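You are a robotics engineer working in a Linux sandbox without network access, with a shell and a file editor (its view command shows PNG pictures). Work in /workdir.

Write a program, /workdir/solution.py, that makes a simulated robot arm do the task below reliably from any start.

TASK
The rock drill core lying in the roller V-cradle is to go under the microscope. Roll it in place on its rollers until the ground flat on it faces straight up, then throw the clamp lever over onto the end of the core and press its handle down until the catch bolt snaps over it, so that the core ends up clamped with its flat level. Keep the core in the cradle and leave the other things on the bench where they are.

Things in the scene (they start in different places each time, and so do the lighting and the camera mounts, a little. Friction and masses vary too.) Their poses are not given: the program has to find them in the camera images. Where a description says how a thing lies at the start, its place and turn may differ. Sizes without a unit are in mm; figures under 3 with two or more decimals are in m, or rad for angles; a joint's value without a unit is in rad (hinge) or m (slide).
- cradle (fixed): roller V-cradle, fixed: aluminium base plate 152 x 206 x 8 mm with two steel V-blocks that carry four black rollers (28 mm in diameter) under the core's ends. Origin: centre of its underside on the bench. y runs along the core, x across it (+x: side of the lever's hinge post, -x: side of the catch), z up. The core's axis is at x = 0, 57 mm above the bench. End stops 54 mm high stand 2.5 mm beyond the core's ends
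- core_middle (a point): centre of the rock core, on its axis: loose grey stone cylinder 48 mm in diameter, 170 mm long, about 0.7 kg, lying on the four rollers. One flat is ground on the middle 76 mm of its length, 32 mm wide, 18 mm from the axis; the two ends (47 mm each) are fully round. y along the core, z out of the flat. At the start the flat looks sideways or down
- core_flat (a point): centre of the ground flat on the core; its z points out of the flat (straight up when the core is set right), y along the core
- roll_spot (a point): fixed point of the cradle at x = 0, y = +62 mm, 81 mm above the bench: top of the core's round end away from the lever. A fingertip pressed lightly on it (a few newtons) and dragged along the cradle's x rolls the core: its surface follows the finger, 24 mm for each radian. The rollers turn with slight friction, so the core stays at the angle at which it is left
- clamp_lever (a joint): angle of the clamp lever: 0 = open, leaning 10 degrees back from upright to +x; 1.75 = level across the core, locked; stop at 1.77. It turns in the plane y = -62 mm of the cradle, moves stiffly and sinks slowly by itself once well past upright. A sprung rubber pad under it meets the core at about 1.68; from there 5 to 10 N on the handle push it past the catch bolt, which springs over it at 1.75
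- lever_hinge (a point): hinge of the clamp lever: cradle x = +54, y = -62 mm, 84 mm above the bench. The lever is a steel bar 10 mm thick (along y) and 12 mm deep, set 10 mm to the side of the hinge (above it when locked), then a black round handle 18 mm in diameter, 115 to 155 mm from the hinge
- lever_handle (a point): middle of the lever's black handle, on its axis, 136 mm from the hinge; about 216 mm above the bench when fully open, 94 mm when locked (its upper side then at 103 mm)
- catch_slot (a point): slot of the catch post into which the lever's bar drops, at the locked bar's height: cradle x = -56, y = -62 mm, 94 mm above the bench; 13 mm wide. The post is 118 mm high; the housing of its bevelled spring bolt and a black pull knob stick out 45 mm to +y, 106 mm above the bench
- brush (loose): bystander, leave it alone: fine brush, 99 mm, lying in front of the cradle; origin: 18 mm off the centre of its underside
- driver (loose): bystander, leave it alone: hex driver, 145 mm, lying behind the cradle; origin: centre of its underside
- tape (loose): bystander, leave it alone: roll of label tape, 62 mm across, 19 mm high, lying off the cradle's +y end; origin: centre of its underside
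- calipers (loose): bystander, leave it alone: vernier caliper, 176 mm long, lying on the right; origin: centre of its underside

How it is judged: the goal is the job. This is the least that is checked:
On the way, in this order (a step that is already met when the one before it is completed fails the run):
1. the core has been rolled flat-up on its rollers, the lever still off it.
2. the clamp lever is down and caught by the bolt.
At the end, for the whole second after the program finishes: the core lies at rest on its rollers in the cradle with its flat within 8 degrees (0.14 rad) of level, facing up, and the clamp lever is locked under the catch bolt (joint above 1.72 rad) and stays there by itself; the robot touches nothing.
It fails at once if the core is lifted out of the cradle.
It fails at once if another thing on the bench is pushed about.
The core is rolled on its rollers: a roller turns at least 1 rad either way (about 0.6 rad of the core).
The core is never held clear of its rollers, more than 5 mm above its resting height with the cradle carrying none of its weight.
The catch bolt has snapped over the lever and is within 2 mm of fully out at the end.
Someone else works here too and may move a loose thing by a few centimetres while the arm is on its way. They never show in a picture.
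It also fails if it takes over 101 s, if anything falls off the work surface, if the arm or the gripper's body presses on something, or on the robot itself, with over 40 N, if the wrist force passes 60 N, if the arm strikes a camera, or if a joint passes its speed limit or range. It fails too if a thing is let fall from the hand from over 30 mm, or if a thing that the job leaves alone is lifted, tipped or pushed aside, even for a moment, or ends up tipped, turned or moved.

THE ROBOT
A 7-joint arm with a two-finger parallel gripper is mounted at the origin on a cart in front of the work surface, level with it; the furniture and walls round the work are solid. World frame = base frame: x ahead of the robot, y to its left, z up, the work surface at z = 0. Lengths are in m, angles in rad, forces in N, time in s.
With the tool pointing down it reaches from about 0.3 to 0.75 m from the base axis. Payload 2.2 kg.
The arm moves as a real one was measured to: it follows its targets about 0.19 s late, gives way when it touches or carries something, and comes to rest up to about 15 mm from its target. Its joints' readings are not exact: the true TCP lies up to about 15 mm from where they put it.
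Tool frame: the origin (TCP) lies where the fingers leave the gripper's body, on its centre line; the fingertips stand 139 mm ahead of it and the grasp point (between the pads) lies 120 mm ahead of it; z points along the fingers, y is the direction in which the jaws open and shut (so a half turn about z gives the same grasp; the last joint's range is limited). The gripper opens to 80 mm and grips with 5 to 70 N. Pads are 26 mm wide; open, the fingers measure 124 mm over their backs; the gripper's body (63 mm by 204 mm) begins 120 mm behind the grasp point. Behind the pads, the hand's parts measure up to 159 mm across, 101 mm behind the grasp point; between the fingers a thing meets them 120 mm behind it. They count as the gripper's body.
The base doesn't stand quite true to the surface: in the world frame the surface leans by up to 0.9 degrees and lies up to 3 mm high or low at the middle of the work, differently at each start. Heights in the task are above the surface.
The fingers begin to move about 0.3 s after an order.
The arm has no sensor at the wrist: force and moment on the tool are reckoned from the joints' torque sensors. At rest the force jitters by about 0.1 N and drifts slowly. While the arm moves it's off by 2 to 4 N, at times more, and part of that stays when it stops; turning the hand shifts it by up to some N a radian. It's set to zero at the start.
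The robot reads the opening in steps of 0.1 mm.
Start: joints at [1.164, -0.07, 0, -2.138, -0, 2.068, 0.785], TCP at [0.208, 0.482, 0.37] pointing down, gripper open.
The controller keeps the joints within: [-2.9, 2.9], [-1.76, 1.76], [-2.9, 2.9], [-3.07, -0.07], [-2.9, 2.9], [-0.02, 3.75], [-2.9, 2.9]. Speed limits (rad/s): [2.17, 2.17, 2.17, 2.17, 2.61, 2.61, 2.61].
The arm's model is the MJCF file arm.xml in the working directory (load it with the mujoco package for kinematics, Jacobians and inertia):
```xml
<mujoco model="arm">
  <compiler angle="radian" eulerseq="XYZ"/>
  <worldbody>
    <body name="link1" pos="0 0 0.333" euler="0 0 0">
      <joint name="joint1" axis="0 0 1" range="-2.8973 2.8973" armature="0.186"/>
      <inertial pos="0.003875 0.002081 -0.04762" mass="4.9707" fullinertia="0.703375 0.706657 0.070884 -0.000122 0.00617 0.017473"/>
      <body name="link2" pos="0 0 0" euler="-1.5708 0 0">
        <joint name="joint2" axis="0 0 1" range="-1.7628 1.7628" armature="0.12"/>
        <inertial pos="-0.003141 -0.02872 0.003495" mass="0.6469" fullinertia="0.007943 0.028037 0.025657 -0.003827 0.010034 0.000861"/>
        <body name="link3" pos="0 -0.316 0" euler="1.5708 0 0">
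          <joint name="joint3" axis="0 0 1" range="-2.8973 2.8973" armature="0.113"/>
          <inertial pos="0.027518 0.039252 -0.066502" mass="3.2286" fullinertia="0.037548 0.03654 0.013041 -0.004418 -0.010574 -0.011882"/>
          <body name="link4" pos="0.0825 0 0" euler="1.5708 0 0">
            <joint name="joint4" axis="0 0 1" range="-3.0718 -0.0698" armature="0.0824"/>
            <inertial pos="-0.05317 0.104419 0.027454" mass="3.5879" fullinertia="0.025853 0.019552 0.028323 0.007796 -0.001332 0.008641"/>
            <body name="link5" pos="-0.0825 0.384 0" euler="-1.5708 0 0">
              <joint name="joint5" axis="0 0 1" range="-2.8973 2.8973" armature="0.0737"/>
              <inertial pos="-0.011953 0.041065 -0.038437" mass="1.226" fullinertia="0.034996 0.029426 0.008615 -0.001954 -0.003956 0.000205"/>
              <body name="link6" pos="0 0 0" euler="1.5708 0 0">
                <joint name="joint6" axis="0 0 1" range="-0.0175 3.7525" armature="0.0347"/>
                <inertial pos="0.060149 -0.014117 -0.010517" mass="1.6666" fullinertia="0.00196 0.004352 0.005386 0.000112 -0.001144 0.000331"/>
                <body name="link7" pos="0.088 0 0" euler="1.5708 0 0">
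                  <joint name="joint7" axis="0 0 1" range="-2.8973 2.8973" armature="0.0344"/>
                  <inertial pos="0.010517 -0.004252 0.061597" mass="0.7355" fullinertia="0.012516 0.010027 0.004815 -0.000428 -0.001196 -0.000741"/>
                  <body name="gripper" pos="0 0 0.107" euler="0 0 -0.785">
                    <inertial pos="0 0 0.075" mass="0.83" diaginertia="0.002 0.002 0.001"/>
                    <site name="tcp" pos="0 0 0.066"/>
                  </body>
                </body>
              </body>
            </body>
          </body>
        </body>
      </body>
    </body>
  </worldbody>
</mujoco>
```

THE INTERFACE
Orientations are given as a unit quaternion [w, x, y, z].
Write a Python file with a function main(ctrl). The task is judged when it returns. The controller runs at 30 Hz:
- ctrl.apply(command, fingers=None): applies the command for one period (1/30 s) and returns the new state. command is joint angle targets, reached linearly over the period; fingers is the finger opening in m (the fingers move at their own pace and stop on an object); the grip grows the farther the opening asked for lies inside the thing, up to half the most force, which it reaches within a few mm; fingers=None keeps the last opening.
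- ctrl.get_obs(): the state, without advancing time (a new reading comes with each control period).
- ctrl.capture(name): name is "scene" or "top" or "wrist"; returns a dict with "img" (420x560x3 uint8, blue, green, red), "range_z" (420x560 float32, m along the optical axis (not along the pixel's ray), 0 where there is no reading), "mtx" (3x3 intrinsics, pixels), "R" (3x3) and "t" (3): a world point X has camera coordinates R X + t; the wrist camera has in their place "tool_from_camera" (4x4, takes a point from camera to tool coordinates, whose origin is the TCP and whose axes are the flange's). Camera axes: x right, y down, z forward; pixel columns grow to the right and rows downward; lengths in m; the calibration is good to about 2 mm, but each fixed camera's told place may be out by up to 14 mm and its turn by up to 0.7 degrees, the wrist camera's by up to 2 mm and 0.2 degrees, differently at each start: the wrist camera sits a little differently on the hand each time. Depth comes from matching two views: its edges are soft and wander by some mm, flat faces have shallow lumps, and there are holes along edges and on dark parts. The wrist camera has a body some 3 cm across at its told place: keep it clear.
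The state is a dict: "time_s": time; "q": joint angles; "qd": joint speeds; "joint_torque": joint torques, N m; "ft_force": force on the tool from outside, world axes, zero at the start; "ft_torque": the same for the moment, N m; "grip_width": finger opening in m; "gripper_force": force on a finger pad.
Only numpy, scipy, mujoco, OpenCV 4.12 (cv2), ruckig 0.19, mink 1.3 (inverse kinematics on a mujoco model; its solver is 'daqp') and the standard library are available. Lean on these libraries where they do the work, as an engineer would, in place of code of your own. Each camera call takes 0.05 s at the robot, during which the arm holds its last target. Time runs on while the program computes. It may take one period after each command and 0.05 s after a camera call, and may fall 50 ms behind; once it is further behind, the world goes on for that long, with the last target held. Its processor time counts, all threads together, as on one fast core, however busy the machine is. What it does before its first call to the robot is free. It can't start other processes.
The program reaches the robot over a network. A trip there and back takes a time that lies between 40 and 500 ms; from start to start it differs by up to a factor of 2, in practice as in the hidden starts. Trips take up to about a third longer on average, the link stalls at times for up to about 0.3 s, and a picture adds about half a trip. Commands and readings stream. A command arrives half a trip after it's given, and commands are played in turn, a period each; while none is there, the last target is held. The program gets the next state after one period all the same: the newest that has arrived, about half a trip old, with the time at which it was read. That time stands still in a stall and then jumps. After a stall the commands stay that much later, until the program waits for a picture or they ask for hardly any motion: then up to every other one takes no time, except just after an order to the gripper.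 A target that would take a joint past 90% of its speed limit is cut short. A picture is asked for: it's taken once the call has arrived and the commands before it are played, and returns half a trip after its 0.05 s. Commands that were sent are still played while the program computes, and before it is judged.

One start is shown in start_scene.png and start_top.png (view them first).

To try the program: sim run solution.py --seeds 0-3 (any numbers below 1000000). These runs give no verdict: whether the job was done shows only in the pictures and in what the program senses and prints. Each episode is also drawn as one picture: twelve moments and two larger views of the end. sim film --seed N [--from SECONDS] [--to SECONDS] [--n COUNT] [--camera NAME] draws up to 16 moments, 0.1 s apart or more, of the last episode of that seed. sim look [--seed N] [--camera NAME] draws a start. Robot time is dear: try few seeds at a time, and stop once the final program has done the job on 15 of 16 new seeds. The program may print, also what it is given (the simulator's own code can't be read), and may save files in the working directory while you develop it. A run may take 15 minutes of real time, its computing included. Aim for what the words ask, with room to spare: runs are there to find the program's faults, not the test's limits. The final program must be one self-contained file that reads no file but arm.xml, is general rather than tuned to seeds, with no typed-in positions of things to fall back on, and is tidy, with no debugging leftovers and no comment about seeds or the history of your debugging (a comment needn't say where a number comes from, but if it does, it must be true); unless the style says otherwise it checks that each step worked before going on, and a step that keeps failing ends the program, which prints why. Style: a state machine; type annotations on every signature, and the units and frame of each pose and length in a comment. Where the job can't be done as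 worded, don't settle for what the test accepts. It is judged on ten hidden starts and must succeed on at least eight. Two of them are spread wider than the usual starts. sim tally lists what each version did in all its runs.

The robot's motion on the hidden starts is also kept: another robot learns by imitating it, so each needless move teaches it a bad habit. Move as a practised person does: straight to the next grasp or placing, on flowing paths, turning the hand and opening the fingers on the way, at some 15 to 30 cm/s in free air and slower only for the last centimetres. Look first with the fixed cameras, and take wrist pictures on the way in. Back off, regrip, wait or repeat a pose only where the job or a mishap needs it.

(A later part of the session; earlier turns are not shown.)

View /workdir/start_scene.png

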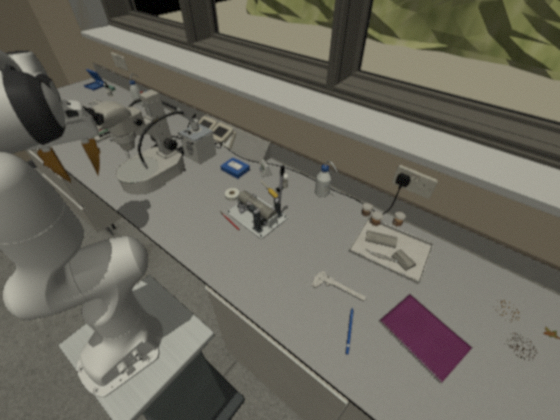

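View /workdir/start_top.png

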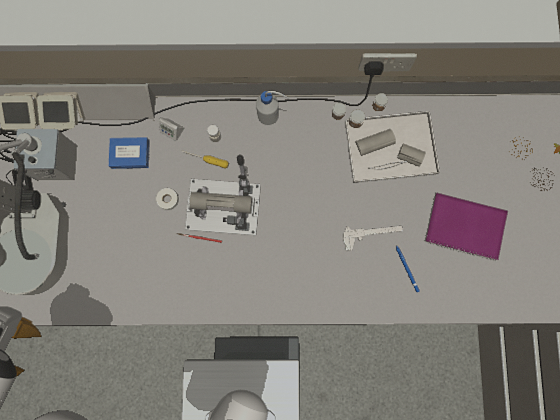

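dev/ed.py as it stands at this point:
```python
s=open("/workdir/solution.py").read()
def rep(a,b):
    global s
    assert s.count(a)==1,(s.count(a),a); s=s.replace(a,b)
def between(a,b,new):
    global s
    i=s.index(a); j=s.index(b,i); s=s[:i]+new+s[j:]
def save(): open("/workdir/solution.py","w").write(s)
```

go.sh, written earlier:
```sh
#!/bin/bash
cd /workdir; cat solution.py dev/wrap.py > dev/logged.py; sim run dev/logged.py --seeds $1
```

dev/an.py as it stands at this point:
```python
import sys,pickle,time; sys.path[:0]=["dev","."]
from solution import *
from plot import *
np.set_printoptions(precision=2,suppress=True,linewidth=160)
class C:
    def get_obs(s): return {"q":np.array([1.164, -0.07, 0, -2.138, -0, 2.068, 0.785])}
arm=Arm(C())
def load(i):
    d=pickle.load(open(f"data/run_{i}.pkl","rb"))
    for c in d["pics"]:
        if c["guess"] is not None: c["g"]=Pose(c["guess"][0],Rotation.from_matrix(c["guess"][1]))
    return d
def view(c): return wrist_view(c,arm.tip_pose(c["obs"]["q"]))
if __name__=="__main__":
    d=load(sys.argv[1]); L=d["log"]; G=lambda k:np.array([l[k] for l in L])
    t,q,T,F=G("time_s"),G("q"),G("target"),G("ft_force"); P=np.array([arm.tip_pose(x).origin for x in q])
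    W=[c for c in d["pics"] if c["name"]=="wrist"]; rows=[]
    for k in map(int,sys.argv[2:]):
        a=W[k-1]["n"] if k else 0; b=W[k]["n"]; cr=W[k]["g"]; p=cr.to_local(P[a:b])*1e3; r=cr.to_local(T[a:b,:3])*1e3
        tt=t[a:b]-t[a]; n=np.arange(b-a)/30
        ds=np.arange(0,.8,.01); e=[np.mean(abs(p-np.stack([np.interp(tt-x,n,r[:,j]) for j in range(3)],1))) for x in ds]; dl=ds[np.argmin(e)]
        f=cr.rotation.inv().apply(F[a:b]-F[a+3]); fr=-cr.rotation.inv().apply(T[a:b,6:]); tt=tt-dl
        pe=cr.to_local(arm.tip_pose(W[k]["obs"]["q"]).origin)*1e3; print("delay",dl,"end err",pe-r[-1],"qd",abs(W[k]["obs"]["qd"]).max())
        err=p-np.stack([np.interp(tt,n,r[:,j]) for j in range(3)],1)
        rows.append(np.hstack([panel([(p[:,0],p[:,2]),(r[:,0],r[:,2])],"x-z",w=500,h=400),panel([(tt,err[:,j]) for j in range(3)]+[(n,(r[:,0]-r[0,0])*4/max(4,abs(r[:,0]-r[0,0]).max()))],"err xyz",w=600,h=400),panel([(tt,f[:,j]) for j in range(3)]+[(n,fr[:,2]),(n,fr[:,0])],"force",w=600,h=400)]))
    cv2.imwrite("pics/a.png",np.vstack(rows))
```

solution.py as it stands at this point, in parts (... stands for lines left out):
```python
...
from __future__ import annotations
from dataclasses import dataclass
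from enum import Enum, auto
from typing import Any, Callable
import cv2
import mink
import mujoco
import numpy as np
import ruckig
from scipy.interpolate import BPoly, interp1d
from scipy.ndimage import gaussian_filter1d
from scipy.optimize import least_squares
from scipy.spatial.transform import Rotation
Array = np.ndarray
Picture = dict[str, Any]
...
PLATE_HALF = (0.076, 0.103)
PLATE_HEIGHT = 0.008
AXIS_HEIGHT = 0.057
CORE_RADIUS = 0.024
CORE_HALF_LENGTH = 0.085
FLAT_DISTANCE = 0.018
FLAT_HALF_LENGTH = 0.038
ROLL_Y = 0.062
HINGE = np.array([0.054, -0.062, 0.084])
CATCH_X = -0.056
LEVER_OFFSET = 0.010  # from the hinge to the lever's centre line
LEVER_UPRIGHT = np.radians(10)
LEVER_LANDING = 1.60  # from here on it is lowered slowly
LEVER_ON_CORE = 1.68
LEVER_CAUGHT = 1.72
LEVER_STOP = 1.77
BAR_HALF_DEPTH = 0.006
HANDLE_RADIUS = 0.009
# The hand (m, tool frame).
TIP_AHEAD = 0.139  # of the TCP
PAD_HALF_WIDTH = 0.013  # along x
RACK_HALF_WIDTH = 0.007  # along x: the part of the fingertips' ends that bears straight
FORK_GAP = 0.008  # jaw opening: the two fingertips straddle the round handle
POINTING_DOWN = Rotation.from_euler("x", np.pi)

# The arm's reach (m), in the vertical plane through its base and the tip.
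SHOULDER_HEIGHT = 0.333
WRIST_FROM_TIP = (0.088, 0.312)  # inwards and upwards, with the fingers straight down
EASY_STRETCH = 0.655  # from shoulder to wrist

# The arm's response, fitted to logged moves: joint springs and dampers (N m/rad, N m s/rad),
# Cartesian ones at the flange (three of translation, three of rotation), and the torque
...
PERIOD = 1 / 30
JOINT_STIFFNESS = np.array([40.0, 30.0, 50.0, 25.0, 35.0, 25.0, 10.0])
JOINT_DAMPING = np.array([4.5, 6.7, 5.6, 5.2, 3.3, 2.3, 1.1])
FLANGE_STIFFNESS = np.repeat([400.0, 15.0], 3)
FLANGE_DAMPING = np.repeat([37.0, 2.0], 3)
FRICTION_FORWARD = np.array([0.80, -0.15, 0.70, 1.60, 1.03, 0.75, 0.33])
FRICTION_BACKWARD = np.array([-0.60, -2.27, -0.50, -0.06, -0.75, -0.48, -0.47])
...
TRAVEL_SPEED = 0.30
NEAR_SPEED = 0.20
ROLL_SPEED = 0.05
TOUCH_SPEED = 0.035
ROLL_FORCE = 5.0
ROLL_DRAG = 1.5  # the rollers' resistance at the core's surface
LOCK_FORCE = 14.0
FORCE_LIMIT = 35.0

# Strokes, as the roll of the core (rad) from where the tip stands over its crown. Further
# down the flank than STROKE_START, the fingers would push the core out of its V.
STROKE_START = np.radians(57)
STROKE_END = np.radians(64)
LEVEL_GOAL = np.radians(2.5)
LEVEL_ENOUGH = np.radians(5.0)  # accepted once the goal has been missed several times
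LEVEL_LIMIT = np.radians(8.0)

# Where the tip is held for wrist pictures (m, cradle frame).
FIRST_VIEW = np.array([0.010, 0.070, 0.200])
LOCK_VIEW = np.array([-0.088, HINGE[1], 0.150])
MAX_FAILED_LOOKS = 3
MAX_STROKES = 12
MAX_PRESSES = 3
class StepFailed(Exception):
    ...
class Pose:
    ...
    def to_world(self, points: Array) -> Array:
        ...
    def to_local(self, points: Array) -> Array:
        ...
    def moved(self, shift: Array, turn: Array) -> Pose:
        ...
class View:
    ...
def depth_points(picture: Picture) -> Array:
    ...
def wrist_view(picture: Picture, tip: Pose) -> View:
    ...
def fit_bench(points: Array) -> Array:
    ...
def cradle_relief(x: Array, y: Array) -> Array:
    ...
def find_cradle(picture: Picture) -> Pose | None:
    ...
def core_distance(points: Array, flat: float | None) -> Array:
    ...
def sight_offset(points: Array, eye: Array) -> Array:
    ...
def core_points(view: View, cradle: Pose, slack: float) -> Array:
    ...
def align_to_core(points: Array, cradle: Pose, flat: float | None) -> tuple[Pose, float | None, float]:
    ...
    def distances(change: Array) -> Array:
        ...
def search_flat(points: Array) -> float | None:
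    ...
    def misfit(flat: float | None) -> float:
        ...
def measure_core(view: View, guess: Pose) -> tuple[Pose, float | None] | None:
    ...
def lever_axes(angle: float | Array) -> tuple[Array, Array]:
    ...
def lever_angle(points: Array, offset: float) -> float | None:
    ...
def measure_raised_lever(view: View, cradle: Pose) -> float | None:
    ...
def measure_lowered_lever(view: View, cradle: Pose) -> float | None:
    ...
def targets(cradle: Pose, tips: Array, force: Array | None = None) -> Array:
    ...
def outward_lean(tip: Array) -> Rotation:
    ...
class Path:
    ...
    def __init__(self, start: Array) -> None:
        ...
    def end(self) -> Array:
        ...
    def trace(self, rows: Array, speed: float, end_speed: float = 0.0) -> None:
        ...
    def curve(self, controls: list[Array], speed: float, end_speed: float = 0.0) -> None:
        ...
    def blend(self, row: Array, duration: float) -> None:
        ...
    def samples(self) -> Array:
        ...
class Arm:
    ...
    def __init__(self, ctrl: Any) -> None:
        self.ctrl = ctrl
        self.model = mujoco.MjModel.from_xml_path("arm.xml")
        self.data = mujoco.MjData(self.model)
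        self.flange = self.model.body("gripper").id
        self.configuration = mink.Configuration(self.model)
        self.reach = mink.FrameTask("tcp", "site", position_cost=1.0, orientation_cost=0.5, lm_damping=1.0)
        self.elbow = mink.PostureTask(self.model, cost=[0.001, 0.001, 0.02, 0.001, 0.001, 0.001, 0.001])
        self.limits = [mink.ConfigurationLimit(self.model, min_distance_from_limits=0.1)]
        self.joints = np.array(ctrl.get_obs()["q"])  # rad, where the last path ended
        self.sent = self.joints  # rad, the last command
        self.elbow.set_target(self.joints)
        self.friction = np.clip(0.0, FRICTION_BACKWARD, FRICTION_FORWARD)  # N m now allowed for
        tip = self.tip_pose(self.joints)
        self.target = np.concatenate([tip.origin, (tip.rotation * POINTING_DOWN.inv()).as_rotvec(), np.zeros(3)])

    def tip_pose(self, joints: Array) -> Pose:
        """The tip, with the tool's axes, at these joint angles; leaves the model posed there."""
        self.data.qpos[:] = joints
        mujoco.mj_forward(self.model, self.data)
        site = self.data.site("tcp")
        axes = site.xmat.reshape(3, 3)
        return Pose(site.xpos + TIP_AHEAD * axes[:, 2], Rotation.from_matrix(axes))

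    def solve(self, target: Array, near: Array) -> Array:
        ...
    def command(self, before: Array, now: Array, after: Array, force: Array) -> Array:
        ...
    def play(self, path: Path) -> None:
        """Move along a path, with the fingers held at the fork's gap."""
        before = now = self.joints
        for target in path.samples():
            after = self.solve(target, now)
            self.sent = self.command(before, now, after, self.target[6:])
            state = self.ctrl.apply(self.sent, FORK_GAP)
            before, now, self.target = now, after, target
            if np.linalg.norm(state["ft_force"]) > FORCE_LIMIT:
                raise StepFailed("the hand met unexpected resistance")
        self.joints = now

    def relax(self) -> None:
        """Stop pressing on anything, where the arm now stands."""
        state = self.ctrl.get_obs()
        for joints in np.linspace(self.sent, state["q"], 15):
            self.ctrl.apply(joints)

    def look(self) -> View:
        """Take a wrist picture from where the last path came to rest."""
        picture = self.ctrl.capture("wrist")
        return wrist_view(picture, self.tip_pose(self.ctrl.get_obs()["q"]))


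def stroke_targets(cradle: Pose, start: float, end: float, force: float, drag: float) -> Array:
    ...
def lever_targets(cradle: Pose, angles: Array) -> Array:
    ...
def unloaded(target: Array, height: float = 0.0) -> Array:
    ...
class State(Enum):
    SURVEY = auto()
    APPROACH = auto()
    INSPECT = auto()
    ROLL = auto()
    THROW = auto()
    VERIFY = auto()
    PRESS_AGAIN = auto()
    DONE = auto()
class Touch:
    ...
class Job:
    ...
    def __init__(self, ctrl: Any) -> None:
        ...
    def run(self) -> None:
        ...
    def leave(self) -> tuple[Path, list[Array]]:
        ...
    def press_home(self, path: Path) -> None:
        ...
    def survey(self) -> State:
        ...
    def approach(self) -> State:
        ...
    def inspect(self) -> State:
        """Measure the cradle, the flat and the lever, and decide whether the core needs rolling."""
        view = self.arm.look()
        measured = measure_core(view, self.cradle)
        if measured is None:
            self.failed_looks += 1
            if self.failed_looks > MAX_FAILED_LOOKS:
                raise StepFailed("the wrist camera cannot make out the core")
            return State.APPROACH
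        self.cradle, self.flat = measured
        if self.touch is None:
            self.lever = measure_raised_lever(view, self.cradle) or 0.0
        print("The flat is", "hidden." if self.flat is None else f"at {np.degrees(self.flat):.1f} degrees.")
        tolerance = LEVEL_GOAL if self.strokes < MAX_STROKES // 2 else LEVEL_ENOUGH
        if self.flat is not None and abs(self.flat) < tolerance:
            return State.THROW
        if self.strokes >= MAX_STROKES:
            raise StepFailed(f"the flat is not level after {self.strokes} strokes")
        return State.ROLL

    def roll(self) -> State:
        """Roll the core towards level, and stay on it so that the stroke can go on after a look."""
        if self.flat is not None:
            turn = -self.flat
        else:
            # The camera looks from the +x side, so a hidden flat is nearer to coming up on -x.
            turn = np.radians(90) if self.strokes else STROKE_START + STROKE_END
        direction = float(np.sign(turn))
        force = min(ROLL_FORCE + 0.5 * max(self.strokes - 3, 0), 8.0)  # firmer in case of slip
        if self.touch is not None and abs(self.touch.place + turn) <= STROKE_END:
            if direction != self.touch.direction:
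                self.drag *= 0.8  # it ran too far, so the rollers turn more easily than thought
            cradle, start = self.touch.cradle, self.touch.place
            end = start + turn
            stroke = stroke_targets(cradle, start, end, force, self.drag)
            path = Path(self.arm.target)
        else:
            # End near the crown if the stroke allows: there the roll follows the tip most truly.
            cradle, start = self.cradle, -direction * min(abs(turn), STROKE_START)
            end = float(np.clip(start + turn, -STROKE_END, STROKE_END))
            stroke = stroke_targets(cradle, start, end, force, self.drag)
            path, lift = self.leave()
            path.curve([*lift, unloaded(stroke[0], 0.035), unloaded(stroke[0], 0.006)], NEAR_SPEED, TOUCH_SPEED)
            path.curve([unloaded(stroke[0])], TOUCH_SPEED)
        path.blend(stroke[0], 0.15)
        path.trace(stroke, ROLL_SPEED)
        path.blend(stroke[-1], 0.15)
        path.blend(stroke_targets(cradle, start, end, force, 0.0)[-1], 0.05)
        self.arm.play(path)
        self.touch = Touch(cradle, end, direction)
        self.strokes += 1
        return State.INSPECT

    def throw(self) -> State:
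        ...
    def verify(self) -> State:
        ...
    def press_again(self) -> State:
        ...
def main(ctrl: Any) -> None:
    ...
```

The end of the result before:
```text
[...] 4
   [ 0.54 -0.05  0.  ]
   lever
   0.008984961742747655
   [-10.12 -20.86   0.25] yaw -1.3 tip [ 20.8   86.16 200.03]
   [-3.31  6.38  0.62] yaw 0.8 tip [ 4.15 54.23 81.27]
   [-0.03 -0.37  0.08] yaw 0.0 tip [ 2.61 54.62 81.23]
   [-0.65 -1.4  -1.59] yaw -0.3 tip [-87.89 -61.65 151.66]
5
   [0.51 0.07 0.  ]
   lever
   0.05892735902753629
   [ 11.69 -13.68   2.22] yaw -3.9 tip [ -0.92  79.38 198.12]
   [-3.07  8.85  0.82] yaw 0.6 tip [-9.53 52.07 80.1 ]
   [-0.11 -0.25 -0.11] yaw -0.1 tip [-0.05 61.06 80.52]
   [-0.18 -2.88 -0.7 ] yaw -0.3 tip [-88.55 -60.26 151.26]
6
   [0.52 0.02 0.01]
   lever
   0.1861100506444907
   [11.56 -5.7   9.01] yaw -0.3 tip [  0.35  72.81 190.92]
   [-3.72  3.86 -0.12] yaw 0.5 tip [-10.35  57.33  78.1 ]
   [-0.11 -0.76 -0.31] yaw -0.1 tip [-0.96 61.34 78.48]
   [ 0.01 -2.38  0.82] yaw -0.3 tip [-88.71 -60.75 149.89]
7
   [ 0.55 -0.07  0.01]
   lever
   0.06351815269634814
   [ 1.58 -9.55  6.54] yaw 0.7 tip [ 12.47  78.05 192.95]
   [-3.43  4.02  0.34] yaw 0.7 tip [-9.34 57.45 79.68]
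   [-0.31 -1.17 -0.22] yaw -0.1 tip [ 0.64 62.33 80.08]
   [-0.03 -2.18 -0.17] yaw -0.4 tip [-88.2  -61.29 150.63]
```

```bash
cd /workdir; cat > dev/cal.py <<'E'
from an import *
def looks(name):
    if name.startswith("ex"):
        d=pickle.load(open(f"data/{name}.pkl","rb")); g=find_cradle(d["pics"][0]); W=d["pics"][2:]
        for c in W: c["g"]=g
    else: W=[c for c in load(name)["pics"] if c["name"]=="wrist"]
    out=[]
    for c in W:
        m=measure_core(view(c),c["g"])
        if m is None: continue
        tip=arm.tip_pose(c["obs"]["q"]); out.append((c["obs"]["q"],tip.to_local(m[0].to_world(np.array([0,0,.057]))),tip.rotation.inv()*m[0].rotation,m[0]))
    return out
def res(x,Ls):
    r=[]
    for q,p,R,_ in Ls:
        t=arm.tip_pose(q+x[:7]); r+=[(t.to_world(p)-x[7:10])/.0007,((t.rotation*R)*Rotation.from_rotvec(x[10:13]).inv()).as_rotvec()/[.001,.001,.003]]
    return np.concatenate(r)
if __name__=="__main__":
  for n in sys.argv[1:]:
    Ls=looks(n); x0=np.r_[np.zeros(7),Ls[0][3].origin+[0,0,.057],Ls[0][3].rotation.as_rotvec()]
    f=least_squares(lambda x:np.r_[res(x,Ls),x[:7]/.02,x[10:12]/.008,(x[9]-.057)/.003],x0)
    r=res(f.x,Ls).reshape(-1,6)*[.7,.7,.7,.057,.057,.17]
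    print(n,len(Ls),"tilt0",np.degrees(Ls[0][3].rotation.as_euler("xyz"))[:2],"dq deg",np.degrees(f.x[:7]),"bench",np.degrees(f.x[10:12]),"rms",r.std(0))
E
python dev/cal.py ex1_0 ex1_1 0 1 2 3 4 5 6 7
```

```text
ex1_0 8 tilt0 [-1.13 -0.69] dq deg [ 0.    0.27  0.34 -0.11  1.23 -0.75 -0.39] bench [-0.19  0.58] rms [0.49 0.47 0.22 0.03 0.02 0.11]
ex1_1 8 tilt0 [-1.08 -1.24] dq deg [-0.    0.16  0.35  0.    1.22 -1.13 -0.43] bench [ 0.37 -0.27] rms [0.5  1.15 0.19 0.02 0.04 0.25]
0 9 tilt0 [-0.78 -2.08] dq deg [ 0.    0.04 -0.38 -0.2   1.38 -1.61  0.02] bench [ 0.25 -0.25] rms [0.21 0.54 0.1  0.01 0.01 0.04]
1 9 tilt0 [-1.09 -1.2 ] dq deg [-0.    0.02 -0.29 -0.18  0.88 -1.17  0.18] bench [ 0.01 -0.11] rms [0.14 0.28 0.05 0.01 0.01 0.06]
2 11 tilt0 [-1.33 -0.51] dq deg [-0.    0.23  0.22  0.07  1.33 -0.93 -0.32] bench [-0.14  0.35] rms [0.31 0.44 0.25 0.01 0.02 0.05]
3 11 tilt0 [-0.55 -1.16] dq deg [-0.    0.19 -0.16  0.31  1.16 -1.21 -0.18] bench [ 0.64 -0.27] rms [0.39 0.75 0.47 0.02 0.04 0.08]
4 4 tilt0 [-1.48 -0.68] dq deg [-0.    0.36  0.35  0.79  1.35 -1.53 -0.32] bench [-0.29  0.29] rms [0.34 0.67 0.45 0.02 0.01 0.16]
5 4 tilt0 [-1.06 -1.  ] dq deg [-0.    0.21  0.62  0.28  1.72 -1.28 -0.62] bench [0.12 0.29] rms [0.41 1.51 0.61 0.03 0.05 0.08]
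6 4 tilt0 [-0.58 -0.85] dq deg [ 0.    0.01  0.37 -0.58  1.27 -0.67 -0.18] bench [0.13 0.64] rms [0.39 0.15 0.08 0.   0.01 0.09]
7 4 tilt0 [-0.16 -1.66] dq deg [ 0.    0.23  0.47 -0.26  1.22 -0.94 -0.27] bench [ 0.62 -0.07] rms [0.27 0.22 0.06 0.01 0.01 0.18]
```

```bash
cd /workdir; cat > dev/cal2.py <<'E'
from cal import *
A=[looks(n) for n in sys.argv[1:]]
x0=np.r_[np.zeros(7),np.concatenate([np.r_[L[0][3].origin+[0,0,.057],L[0][3].rotation.as_rotvec()] for L in A])]
def R(x): return [res(np.r_[x[:7],x[7+6*i:13+6*i]],L) for i,L in enumerate(A)]
def F(x):
    y=x[7:].reshape(-1,6); return np.r_[np.concatenate(R(x)),x[:7]/.03,(y[:,3:5]/.007).ravel(),(y[:,2]-.057)/.003]
f=least_squares(F,x0,loss="soft_l1"); print("dq",np.degrees(f.x[:7]),f.x[:7].round(4).tolist())
for n,r,r0,y in zip(sys.argv[1:],R(f.x),R(x0),f.x[7:].reshape(-1,6)):
    sc=np.array([.7,.7,.7,.057,.057,.17]); print(n,"range",np.ptp(r.reshape(-1,6),axis=0)*sc,"uncal",np.ptp(r0.reshape(-1,6),axis=0)*sc,"bench",np.degrees(y[3:5]),round(y[2]*1e3-57,1))
E
python dev/cal2.py ex1_0 ex1_1 0 1 2 3 4 5 6 7
```

```text
dq [-0.41  0.19  0.36  0.12  1.26 -1.17 -0.34] [-0.0072, 0.0033, 0.0064, 0.0021, 0.0221, -0.0204, -0.006]
ex1_0 range [2.05 2.09 0.92 0.07 0.05 0.32] uncal [4.14 6.54 4.76 0.49 0.46 0.62] bench [-0.14  0.68] 1.3
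ex1_1 range [1.86 3.84 0.52 0.05 0.14 0.86] uncal [4.19 9.76 5.51 0.51 0.35 0.72] bench [ 0.39 -0.33] -0.2
0 range [0.86 1.9  0.38 0.02 0.03 0.14] uncal [1.79 4.08 0.64 0.1  0.04 0.26] bench [ 0.31 -0.86] 0.6
1 range [0.63 1.51 0.37 0.02 0.05 0.15] uncal [2.1  1.46 0.11 0.06 0.05 0.31] bench [ 0.4  -0.32] -0.0
2 range [1.1  1.8  0.65 0.02 0.05 0.21] uncal [3.8  3.13 2.45 0.28 0.33 0.28] bench [-0.14  0.51] 1.3
3 range [1.34 3.17 1.26 0.03 0.13 0.31] uncal [4.92 4.71 2.53 0.42 0.39 0.45] bench [ 0.67 -0.12] -1.0
4 range [0.91 3.24 0.73 0.01 0.03 0.44] uncal [4.22 5.82 1.22 0.37 0.35 0.76] bench [-0.34  0.43] -1.6
5 range [1.11 4.8  0.82 0.03 0.04 0.27] uncal [4.32 8.23 0.39 0.38 0.2  0.58] bench [-0.19  0.29] 0.1
6 range [0.34 0.64 0.94 0.01 0.02 0.22] uncal [3.47 4.18 1.13 0.28 0.21 0.53] bench [0.13 0.62] 6.0
7 range [0.7  0.7  0.4  0.02 0.04 0.39] uncal [3.32 4.47 0.17 0.25 0.27 0.71] bench [ 0.65 -0.27] 3.1
```

```bash
cd /workdir/dev; python - <<'E'
from ed import *
rep("# The arm's reach (m)",'''# True joint angles less their readings (rad), fitted to wrist pictures of the fixed cradle
# taken from many poses. Those pictures cannot show the first joint's.
JOINT_OFFSETS = np.array([0.0, 0.0033, 0.0064, 0.0021, 0.0221, -0.0204, -0.0060])

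# The arm's reach (m)''')
rep('''self.joints = np.array(ctrl.get_obs()["q"])  # rad''','''self.joints = self.read_joints()  # rad''')
rep('''    def tip_pose(self''','''    def read_joints(self) -> Array:
        """The true joint angles (rad) by the latest reading."""
        return self.ctrl.get_obs()["q"] + JOINT_OFFSETS

    def send(self, joints: Array) -> dict[str, Any]:
        """Command true joint angles (rad) for one period, with the fingers at the fork's gap."""
        self.sent = joints
        return self.ctrl.apply(joints - JOINT_OFFSETS, FORK_GAP)

    def tip_pose(self''')
rep('''            self.sent = self.command(before, now, after, self.target[6:])
            state = self.ctrl.apply(self.sent, FORK_GAP)
''','''            state = self.send(self.command(before, now, after, self.target[6:]))
''')
rep('"""Move along a path, with the fingers held at the fork\'s gap."""','"""Move along a path, watching the force on the hand."""')
rep('''        state = self.ctrl.get_obs()
        for joints in np.linspace(self.sent, state["q"], 15):
            self.ctrl.apply(joints)
''','''        for joints in np.linspace(self.sent, self.read_joints(), 15):
            self.send(joints)
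''')
rep('self.tip_pose(self.ctrl.get_obs()["q"])','self.tip_pose(self.read_joints())')
save()
E
cd ..; sed -i 's/^arm=Arm(C())/arm=Arm(C()); _tp=arm.tip_pose; arm.tip_pose=lambda q:_tp(q+JOINT_OFFSETS)/' dev/an.py
cat > dev/an6.py <<'E'
from an import *
ims=[]
for i in sys.argv[1:]:
    W=[c for c in load(i)["pics"] if c["name"]=="wrist"]; v=view(W[-1]); cr,_=measure_core(v,W[-1]["g"]); L=cr.to_local(v.points)
    s=(abs(L[:,1]+.062)<.015)&(abs(L[:,2]-.1)<.006)&(abs(abs(L[:,0])-.028)<.015); yb=np.median(L[s,1])+.062; true=cr.moved([0,yb,0],np.zeros(3)); o=[]; S=[];S2=[]
    for c in W[:2]+W[-2:-1]:
        v=view(c); m=measure_core(v,c["g"])[0]; L=true.to_local(v.points)*1e3; o.append(true.to_local(m.to_world(HINGE))[1]*1e3+62)
        s=(abs(L[:,0]-54)<5)&(abs(L[:,1]+55)<35); S.append((L[s,1],L[s,2]))
        s=(abs(L[:,0]-50)<20)&(abs(L[:,1]-100)<25); S2.append((L[s,1],L[s,2]))
    print(i,"final rim err %.1f"%(-yb*1e3),"others",np.round(o,1))
    ims.append(np.hstack([panel(S,i,w=500,h=280,dots=True,xlim=(-90,-20),ylim=(0,130)),panel(S2,w=900,h=280,dots=True,xlim=(75,125),ylim=(-3,20))]))
cv2.imwrite("pics/a.png",np.vstack(ims))
E
python dev/an6.py 2 3 4 5 6 7
```

View /workdir/pics/a.png

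```text
2 final rim err 1.1 others [-0.5 -0.   1.5]
3 final rim err 1.3 others [-2.1  0.4  0.5]
4 final rim err 2.8 others [0.3 1.1 1.1]
5 final rim err 1.0 others [-3.8  1.1  0.9]
6 final rim err 0.5 others [0.6 0.9 0.5]
7 final rim err 0.5 others [1.2 1.5 0.6]
```

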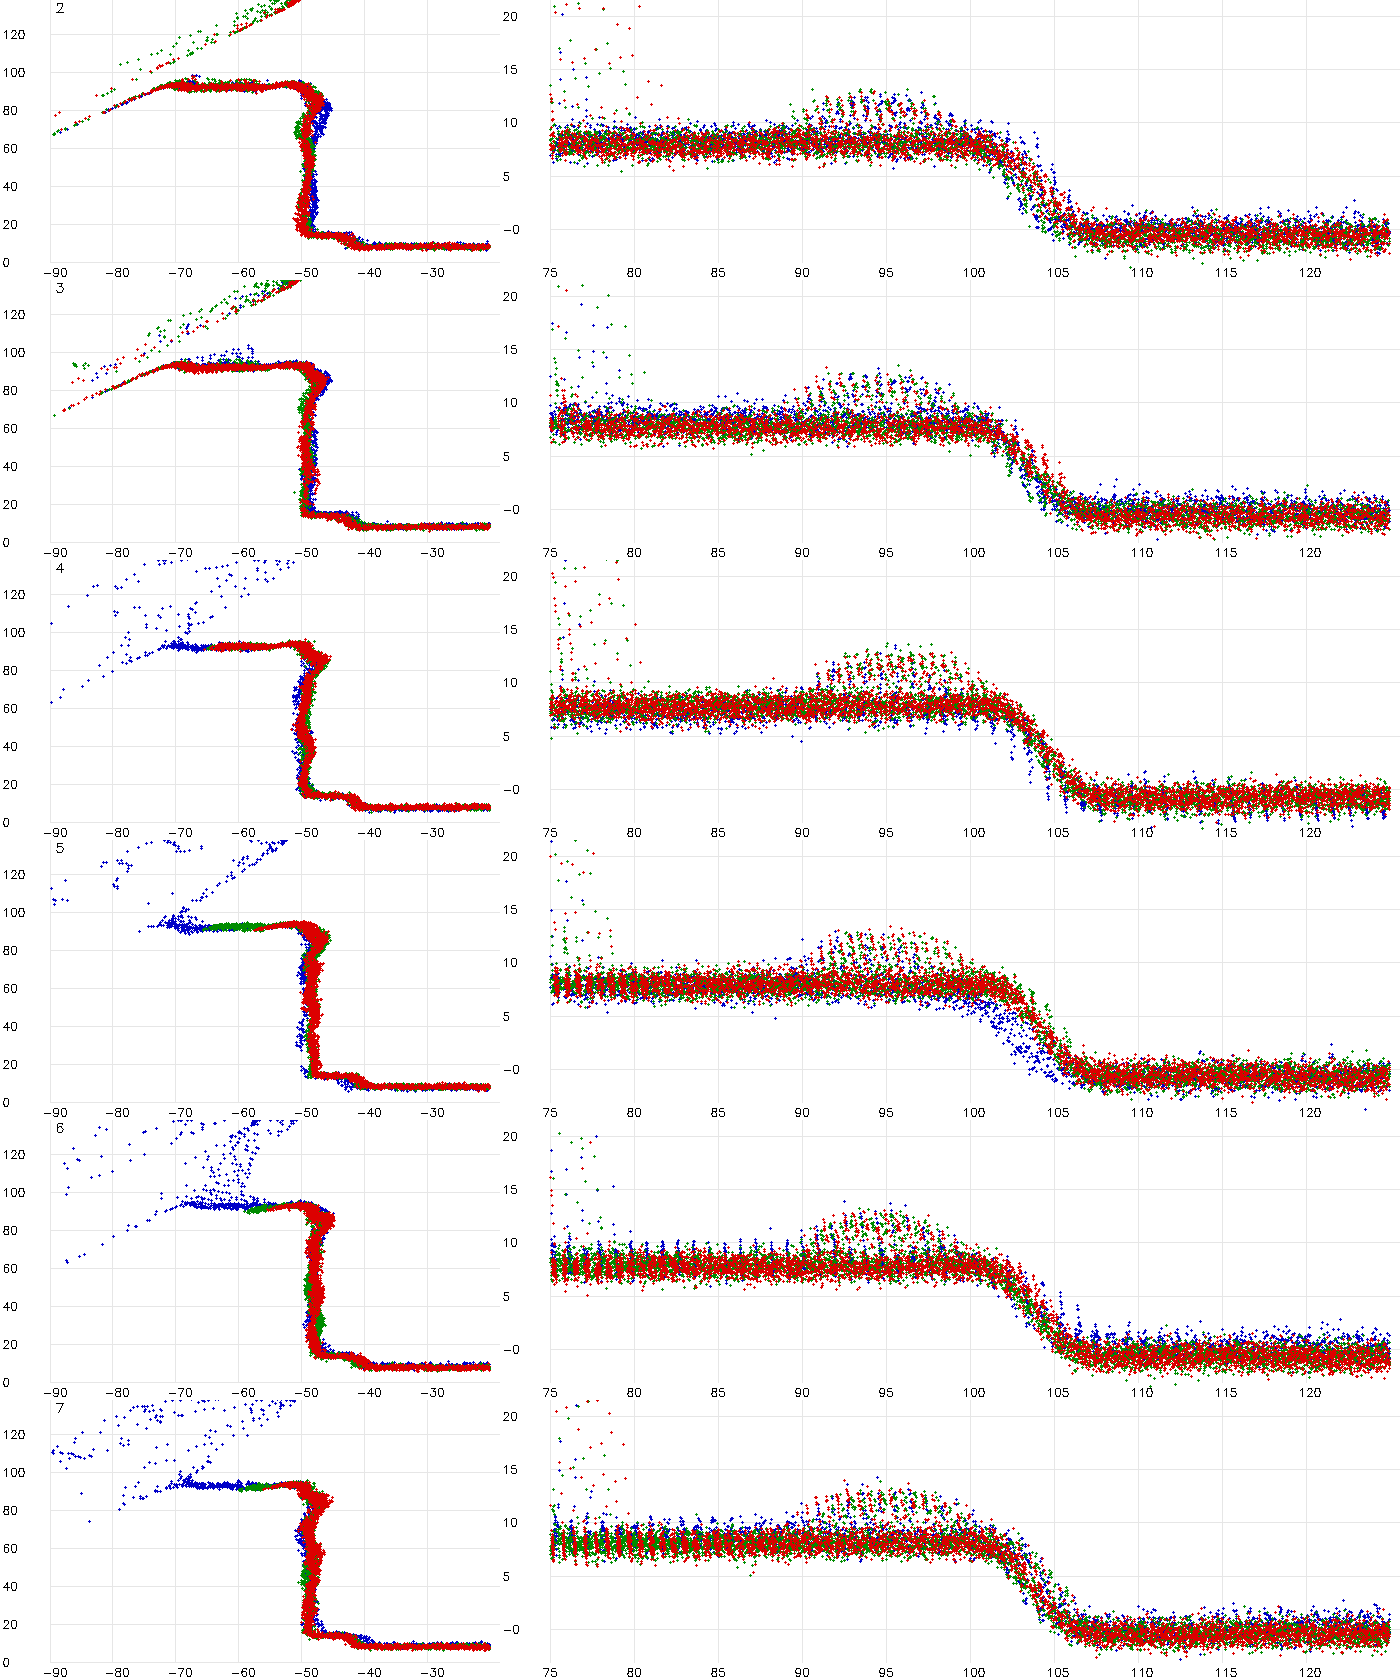

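```bash
cd /workdir/dev; python - <<'E'
from ed import *
rep("LEVEL_GOAL =","FLAT_AIM = np.radians(-1.0)  # the closing pad turns the core by about a degree\nLEVEL_GOAL =")
rep("abs(self.flat) < tolerance","abs(self.flat - FLAT_AIM) < tolerance")
rep("turn = -self.flat","turn = FLAT_AIM - self.flat")
save()
E
cd ..; cat > dev/an7.py <<'E'
from an import *
for i in sys.argv[1:]:
    d=load(i); L=d["log"]; G=lambda k:np.array([l[k] for l in L]); q,T=G("q"),G("target"); P=np.array([arm.tip_pose(x).origin for x in q])
    W=[c for c in d["pics"] if c["name"]=="wrist"]; M=[measure_core(view(c),c["g"]) for c in W]; print("run",i)
    for k in range(1,len(W)-1):
        a,b=W[k-1]["n"],W[k]["n"]; cr=W[k]["g"]
        def f(p):
            p=cr.to_local(p); r=np.clip(p[:,0],-RACK_HALF_WIDTH,RACK_HALF_WIDTH); z=p[:,2]-AXIS_HEIGHT
            return np.degrees(r/CORE_RADIUS+np.arctan2(p[:,0]-r,z)),np.hypot(p[:,0]-r,z)-CORE_RADIUS
        s,g=f(np.vstack([P[a:b],arm.tip_pose(W[k]["obs"]["q"]).origin])); sr,_=f(T[a:b,:3]); on=np.linalg.norm(T[a:b,6:],axis=1)>2; j=np.nonzero(~on)[0]; j=j[-1]+1 if len(j) else 0
        fl=[M[j] and M[j][1] and round(np.degrees(M[j][1]),1) for j in(k-1,k)]
        print("  ","cont" if j==0 else "new ","cmd %.0f..%.0f=%.1f enc end %.1f gap %.1f"%(sr[j],sr[-1],sr[-1]-sr[j],s[-1],g[-1]*1e3),"vis",*fl,"" if None in fl else "=%.1f"%(fl[1]-fl[0]),"dpose",M[k] and cr.to_local(M[k][0].origin)*1e3)
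E
dev/go.sh 10-15; python dev/an7.py 8 9 10 11 12 13
```

```text
seed 10: ran (16.87 s, 0.12 s of it while the program computed)
  peaks (forces smoothed over 0.04 s; joint_speed as a share of its limit): {'wrist_N': 15.32, 'joint_speed': 0.53}
  printed:
    The flat is at -68.0 degrees.
    The flat is at -17.1 degrees.
    The flat is at -4.0 degrees.
    The flat is at -2.0 degrees.
    Done: lever locked at 1.742 rad, flat at 0.4 degrees.
    saved run 10
seed 11: ran (20.83 s, 0.12 s of it while the program computed)
  peaks (forces smoothed over 0.04 s; joint_speed as a share of its limit): {'wrist_N': 15.97, 'joint_speed': 0.38}
  printed:
    The flat is hidden.
    The flat is hidden.
    The flat is at 31.9 degrees.
    The flat is at 11.8 degrees.
    The flat is at -1.5 degrees.
    Done: lever locked at 1.739 rad, flat at 0.0 degrees.
    saved run 11
seed 12: ran (17.02 s, 0.05 s of it while the program computed)
  peaks (forces smoothed over 0.04 s; joint_speed as a share of its limit): {'wrist_N': 16.87, 'joint_speed': 0.37}
  printed:
    The flat is hidden.
    The flat is at -10.9 degrees.
    The flat is at 1.3 degrees.
    Done: lever locked at 1.737 rad, flat at 2.5 degrees.
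    saved run 9
seed 13: ran (15.45 s, 0.16 s of it while the program computed)
  peaks (forces smoothed over 0.04 s; joint_speed as a share of its limit): {'wrist_N': 15.21, 'joint_speed': 0.51}
  printed:
    The flat is at -57.3 degrees.
    The flat is at -7.5 degrees.
    The flat is at -0.6 degrees.
    Done: lever locked at 1.739 rad, flat at -0.0 degrees.
    saved run 8
seed 14: ran (20.39 s, 0.05 s of it while the program computed)
  peaks (forces smoothed over 0.04 s; joint_speed as a share of its limit): {'wrist_N': 16.83, 'joint_speed': 0.4}
  printed:
    The flat is hidden.
    The flat is hidden.
    The flat is at -49.7 degrees.
    The flat is at -2.0 degrees.
    Done: lever locked at 1.743 rad, flat at -1.8 degrees.
    saved run 12
seed 15: ran (21.88 s, 0.05 s of it while the program computed)
  peaks (forces smoothed over 0.04 s; joint_speed as a share of its limit): {'wrist_N': 16.0, 'joint_speed': 0.53}
  printed:
    The flat is hidden.
    The flat is hidden.
    The flat is at 4.0 degrees.
    The flat is at 3.9 degrees.
    The flat is at 1.8 degrees.
    The flat is at 0.8 degrees.
    Done: lever locked at 1.740 rad, flat at 2.2 degrees.
    saved run 13
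seed 10 drawn, picture: /workdir/pics/film_20_10.png
seed 11 drawn, picture: /workdir/pics/film_20_11.png
seed 12 drawn, picture: /workdir/pics/film_20_12.png
seed 13 drawn, picture: /workdir/pics/film_20_13.png
seed 14 drawn, picture: /workdir/pics/film_20_14.png
seed 15 drawn, picture: /workdir/pics/film_20_15.png
6 run
run 8
   new  cmd -56..-0=56.3 enc end -2.6 gap -0.0 vis -57.3 -7.5 =49.8 dpose [-0.2  -1.44  0.45]
   cont cmd 1..8=6.5 enc end 4.8 gap -0.5 vis -7.5 -0.6 =6.9 dpose [-0.01 -0.13  0.04]
run 9
   new  cmd -57..64=121.0 enc end 56.9 gap -0.4 vis None -10.9  dpose [0.26 2.65 0.2 ]
   new  cmd -10..-0=9.9 enc end -3.3 gap -0.5 vis -10.9 1.3 =12.2 dpose [ 0.26 -0.32  0.2 ]
run 10
   new  cmd -57..10=67.0 enc end 8.1 gap -0.1 vis -68.0 -17.1 =50.9 dpose [-0.21  2.04 -0.29]
   cont cmd 11..27=16.0 enc end 21.3 gap 0.1 vis -17.1 -4.0 =13.1 dpose [-0.02 -0.44  0.04]
   cont cmd 26..29=3.0 enc end 22.5 gap -0.0 vis -4.0 -2.0 =2.0 dpose [ 0.02  0.19 -0.01]
run 11
   new  cmd -57..64=121.0 enc end 57.4 gap 1.2 vis None None  dpose [-0.06  1.63 -0.06]
   new  cmd -57..33=90.0 enc end 25.5 gap 0.7 vis None 31.9  dpose [0.29 0.92 0.2 ]
   cont cmd 33..-0=-33.1 enc end 5.3 gap 0.8 vis 31.9 11.8 =-20.1 dpose [-0.47  0.08  0.03]
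   cont cmd 1..-12=-12.8 enc end -5.7 gap 0.7 vis 11.8 -1.5 =-13.3 dpose [-0.11  0.06 -0.05]
run 12
   new  cmd -57..64=121.0 enc end 54.6 gap -2.8 vis None None  dpose [ 0.19 -1.75 -1.35]
   new  cmd -57..33=90.0 enc end 26.2 gap -2.1 vis None -49.7  dpose [-0.07  0.1   0.18]
   new  cmd -49..0=48.7 enc end -2.6 gap -2.0 vis -49.7 -2.0 =47.7 dpose [-0.3   0.37  0.2 ]
run 13
   new  cmd -57..64=121.0 enc end 54.5 gap -1.4 vis None None  dpose [ 0.16  3.03 -0.18]
   new  cmd -57..33=90.0 enc end 23.6 gap -1.5 vis None 4.0  dpose [-0.17  0.87  0.25]
   cont cmd 34..29=-5.1 enc end 23.6 gap -1.6 vis 4.0 3.9 =-0.1 dpose [ 0.15 -0.67 -0.13]
   cont cmd 29..24=-4.9 enc end 21.5 gap -1.4 vis 3.9 1.8 =-2.1 dpose [-0.2  -0.1   0.07]
   cont cmd 24..21=-2.9 enc end 21.0 gap -1.5 vis 1.8 0.8 =-1.0 dpose [ 0.05  0.09 -0.03]
```

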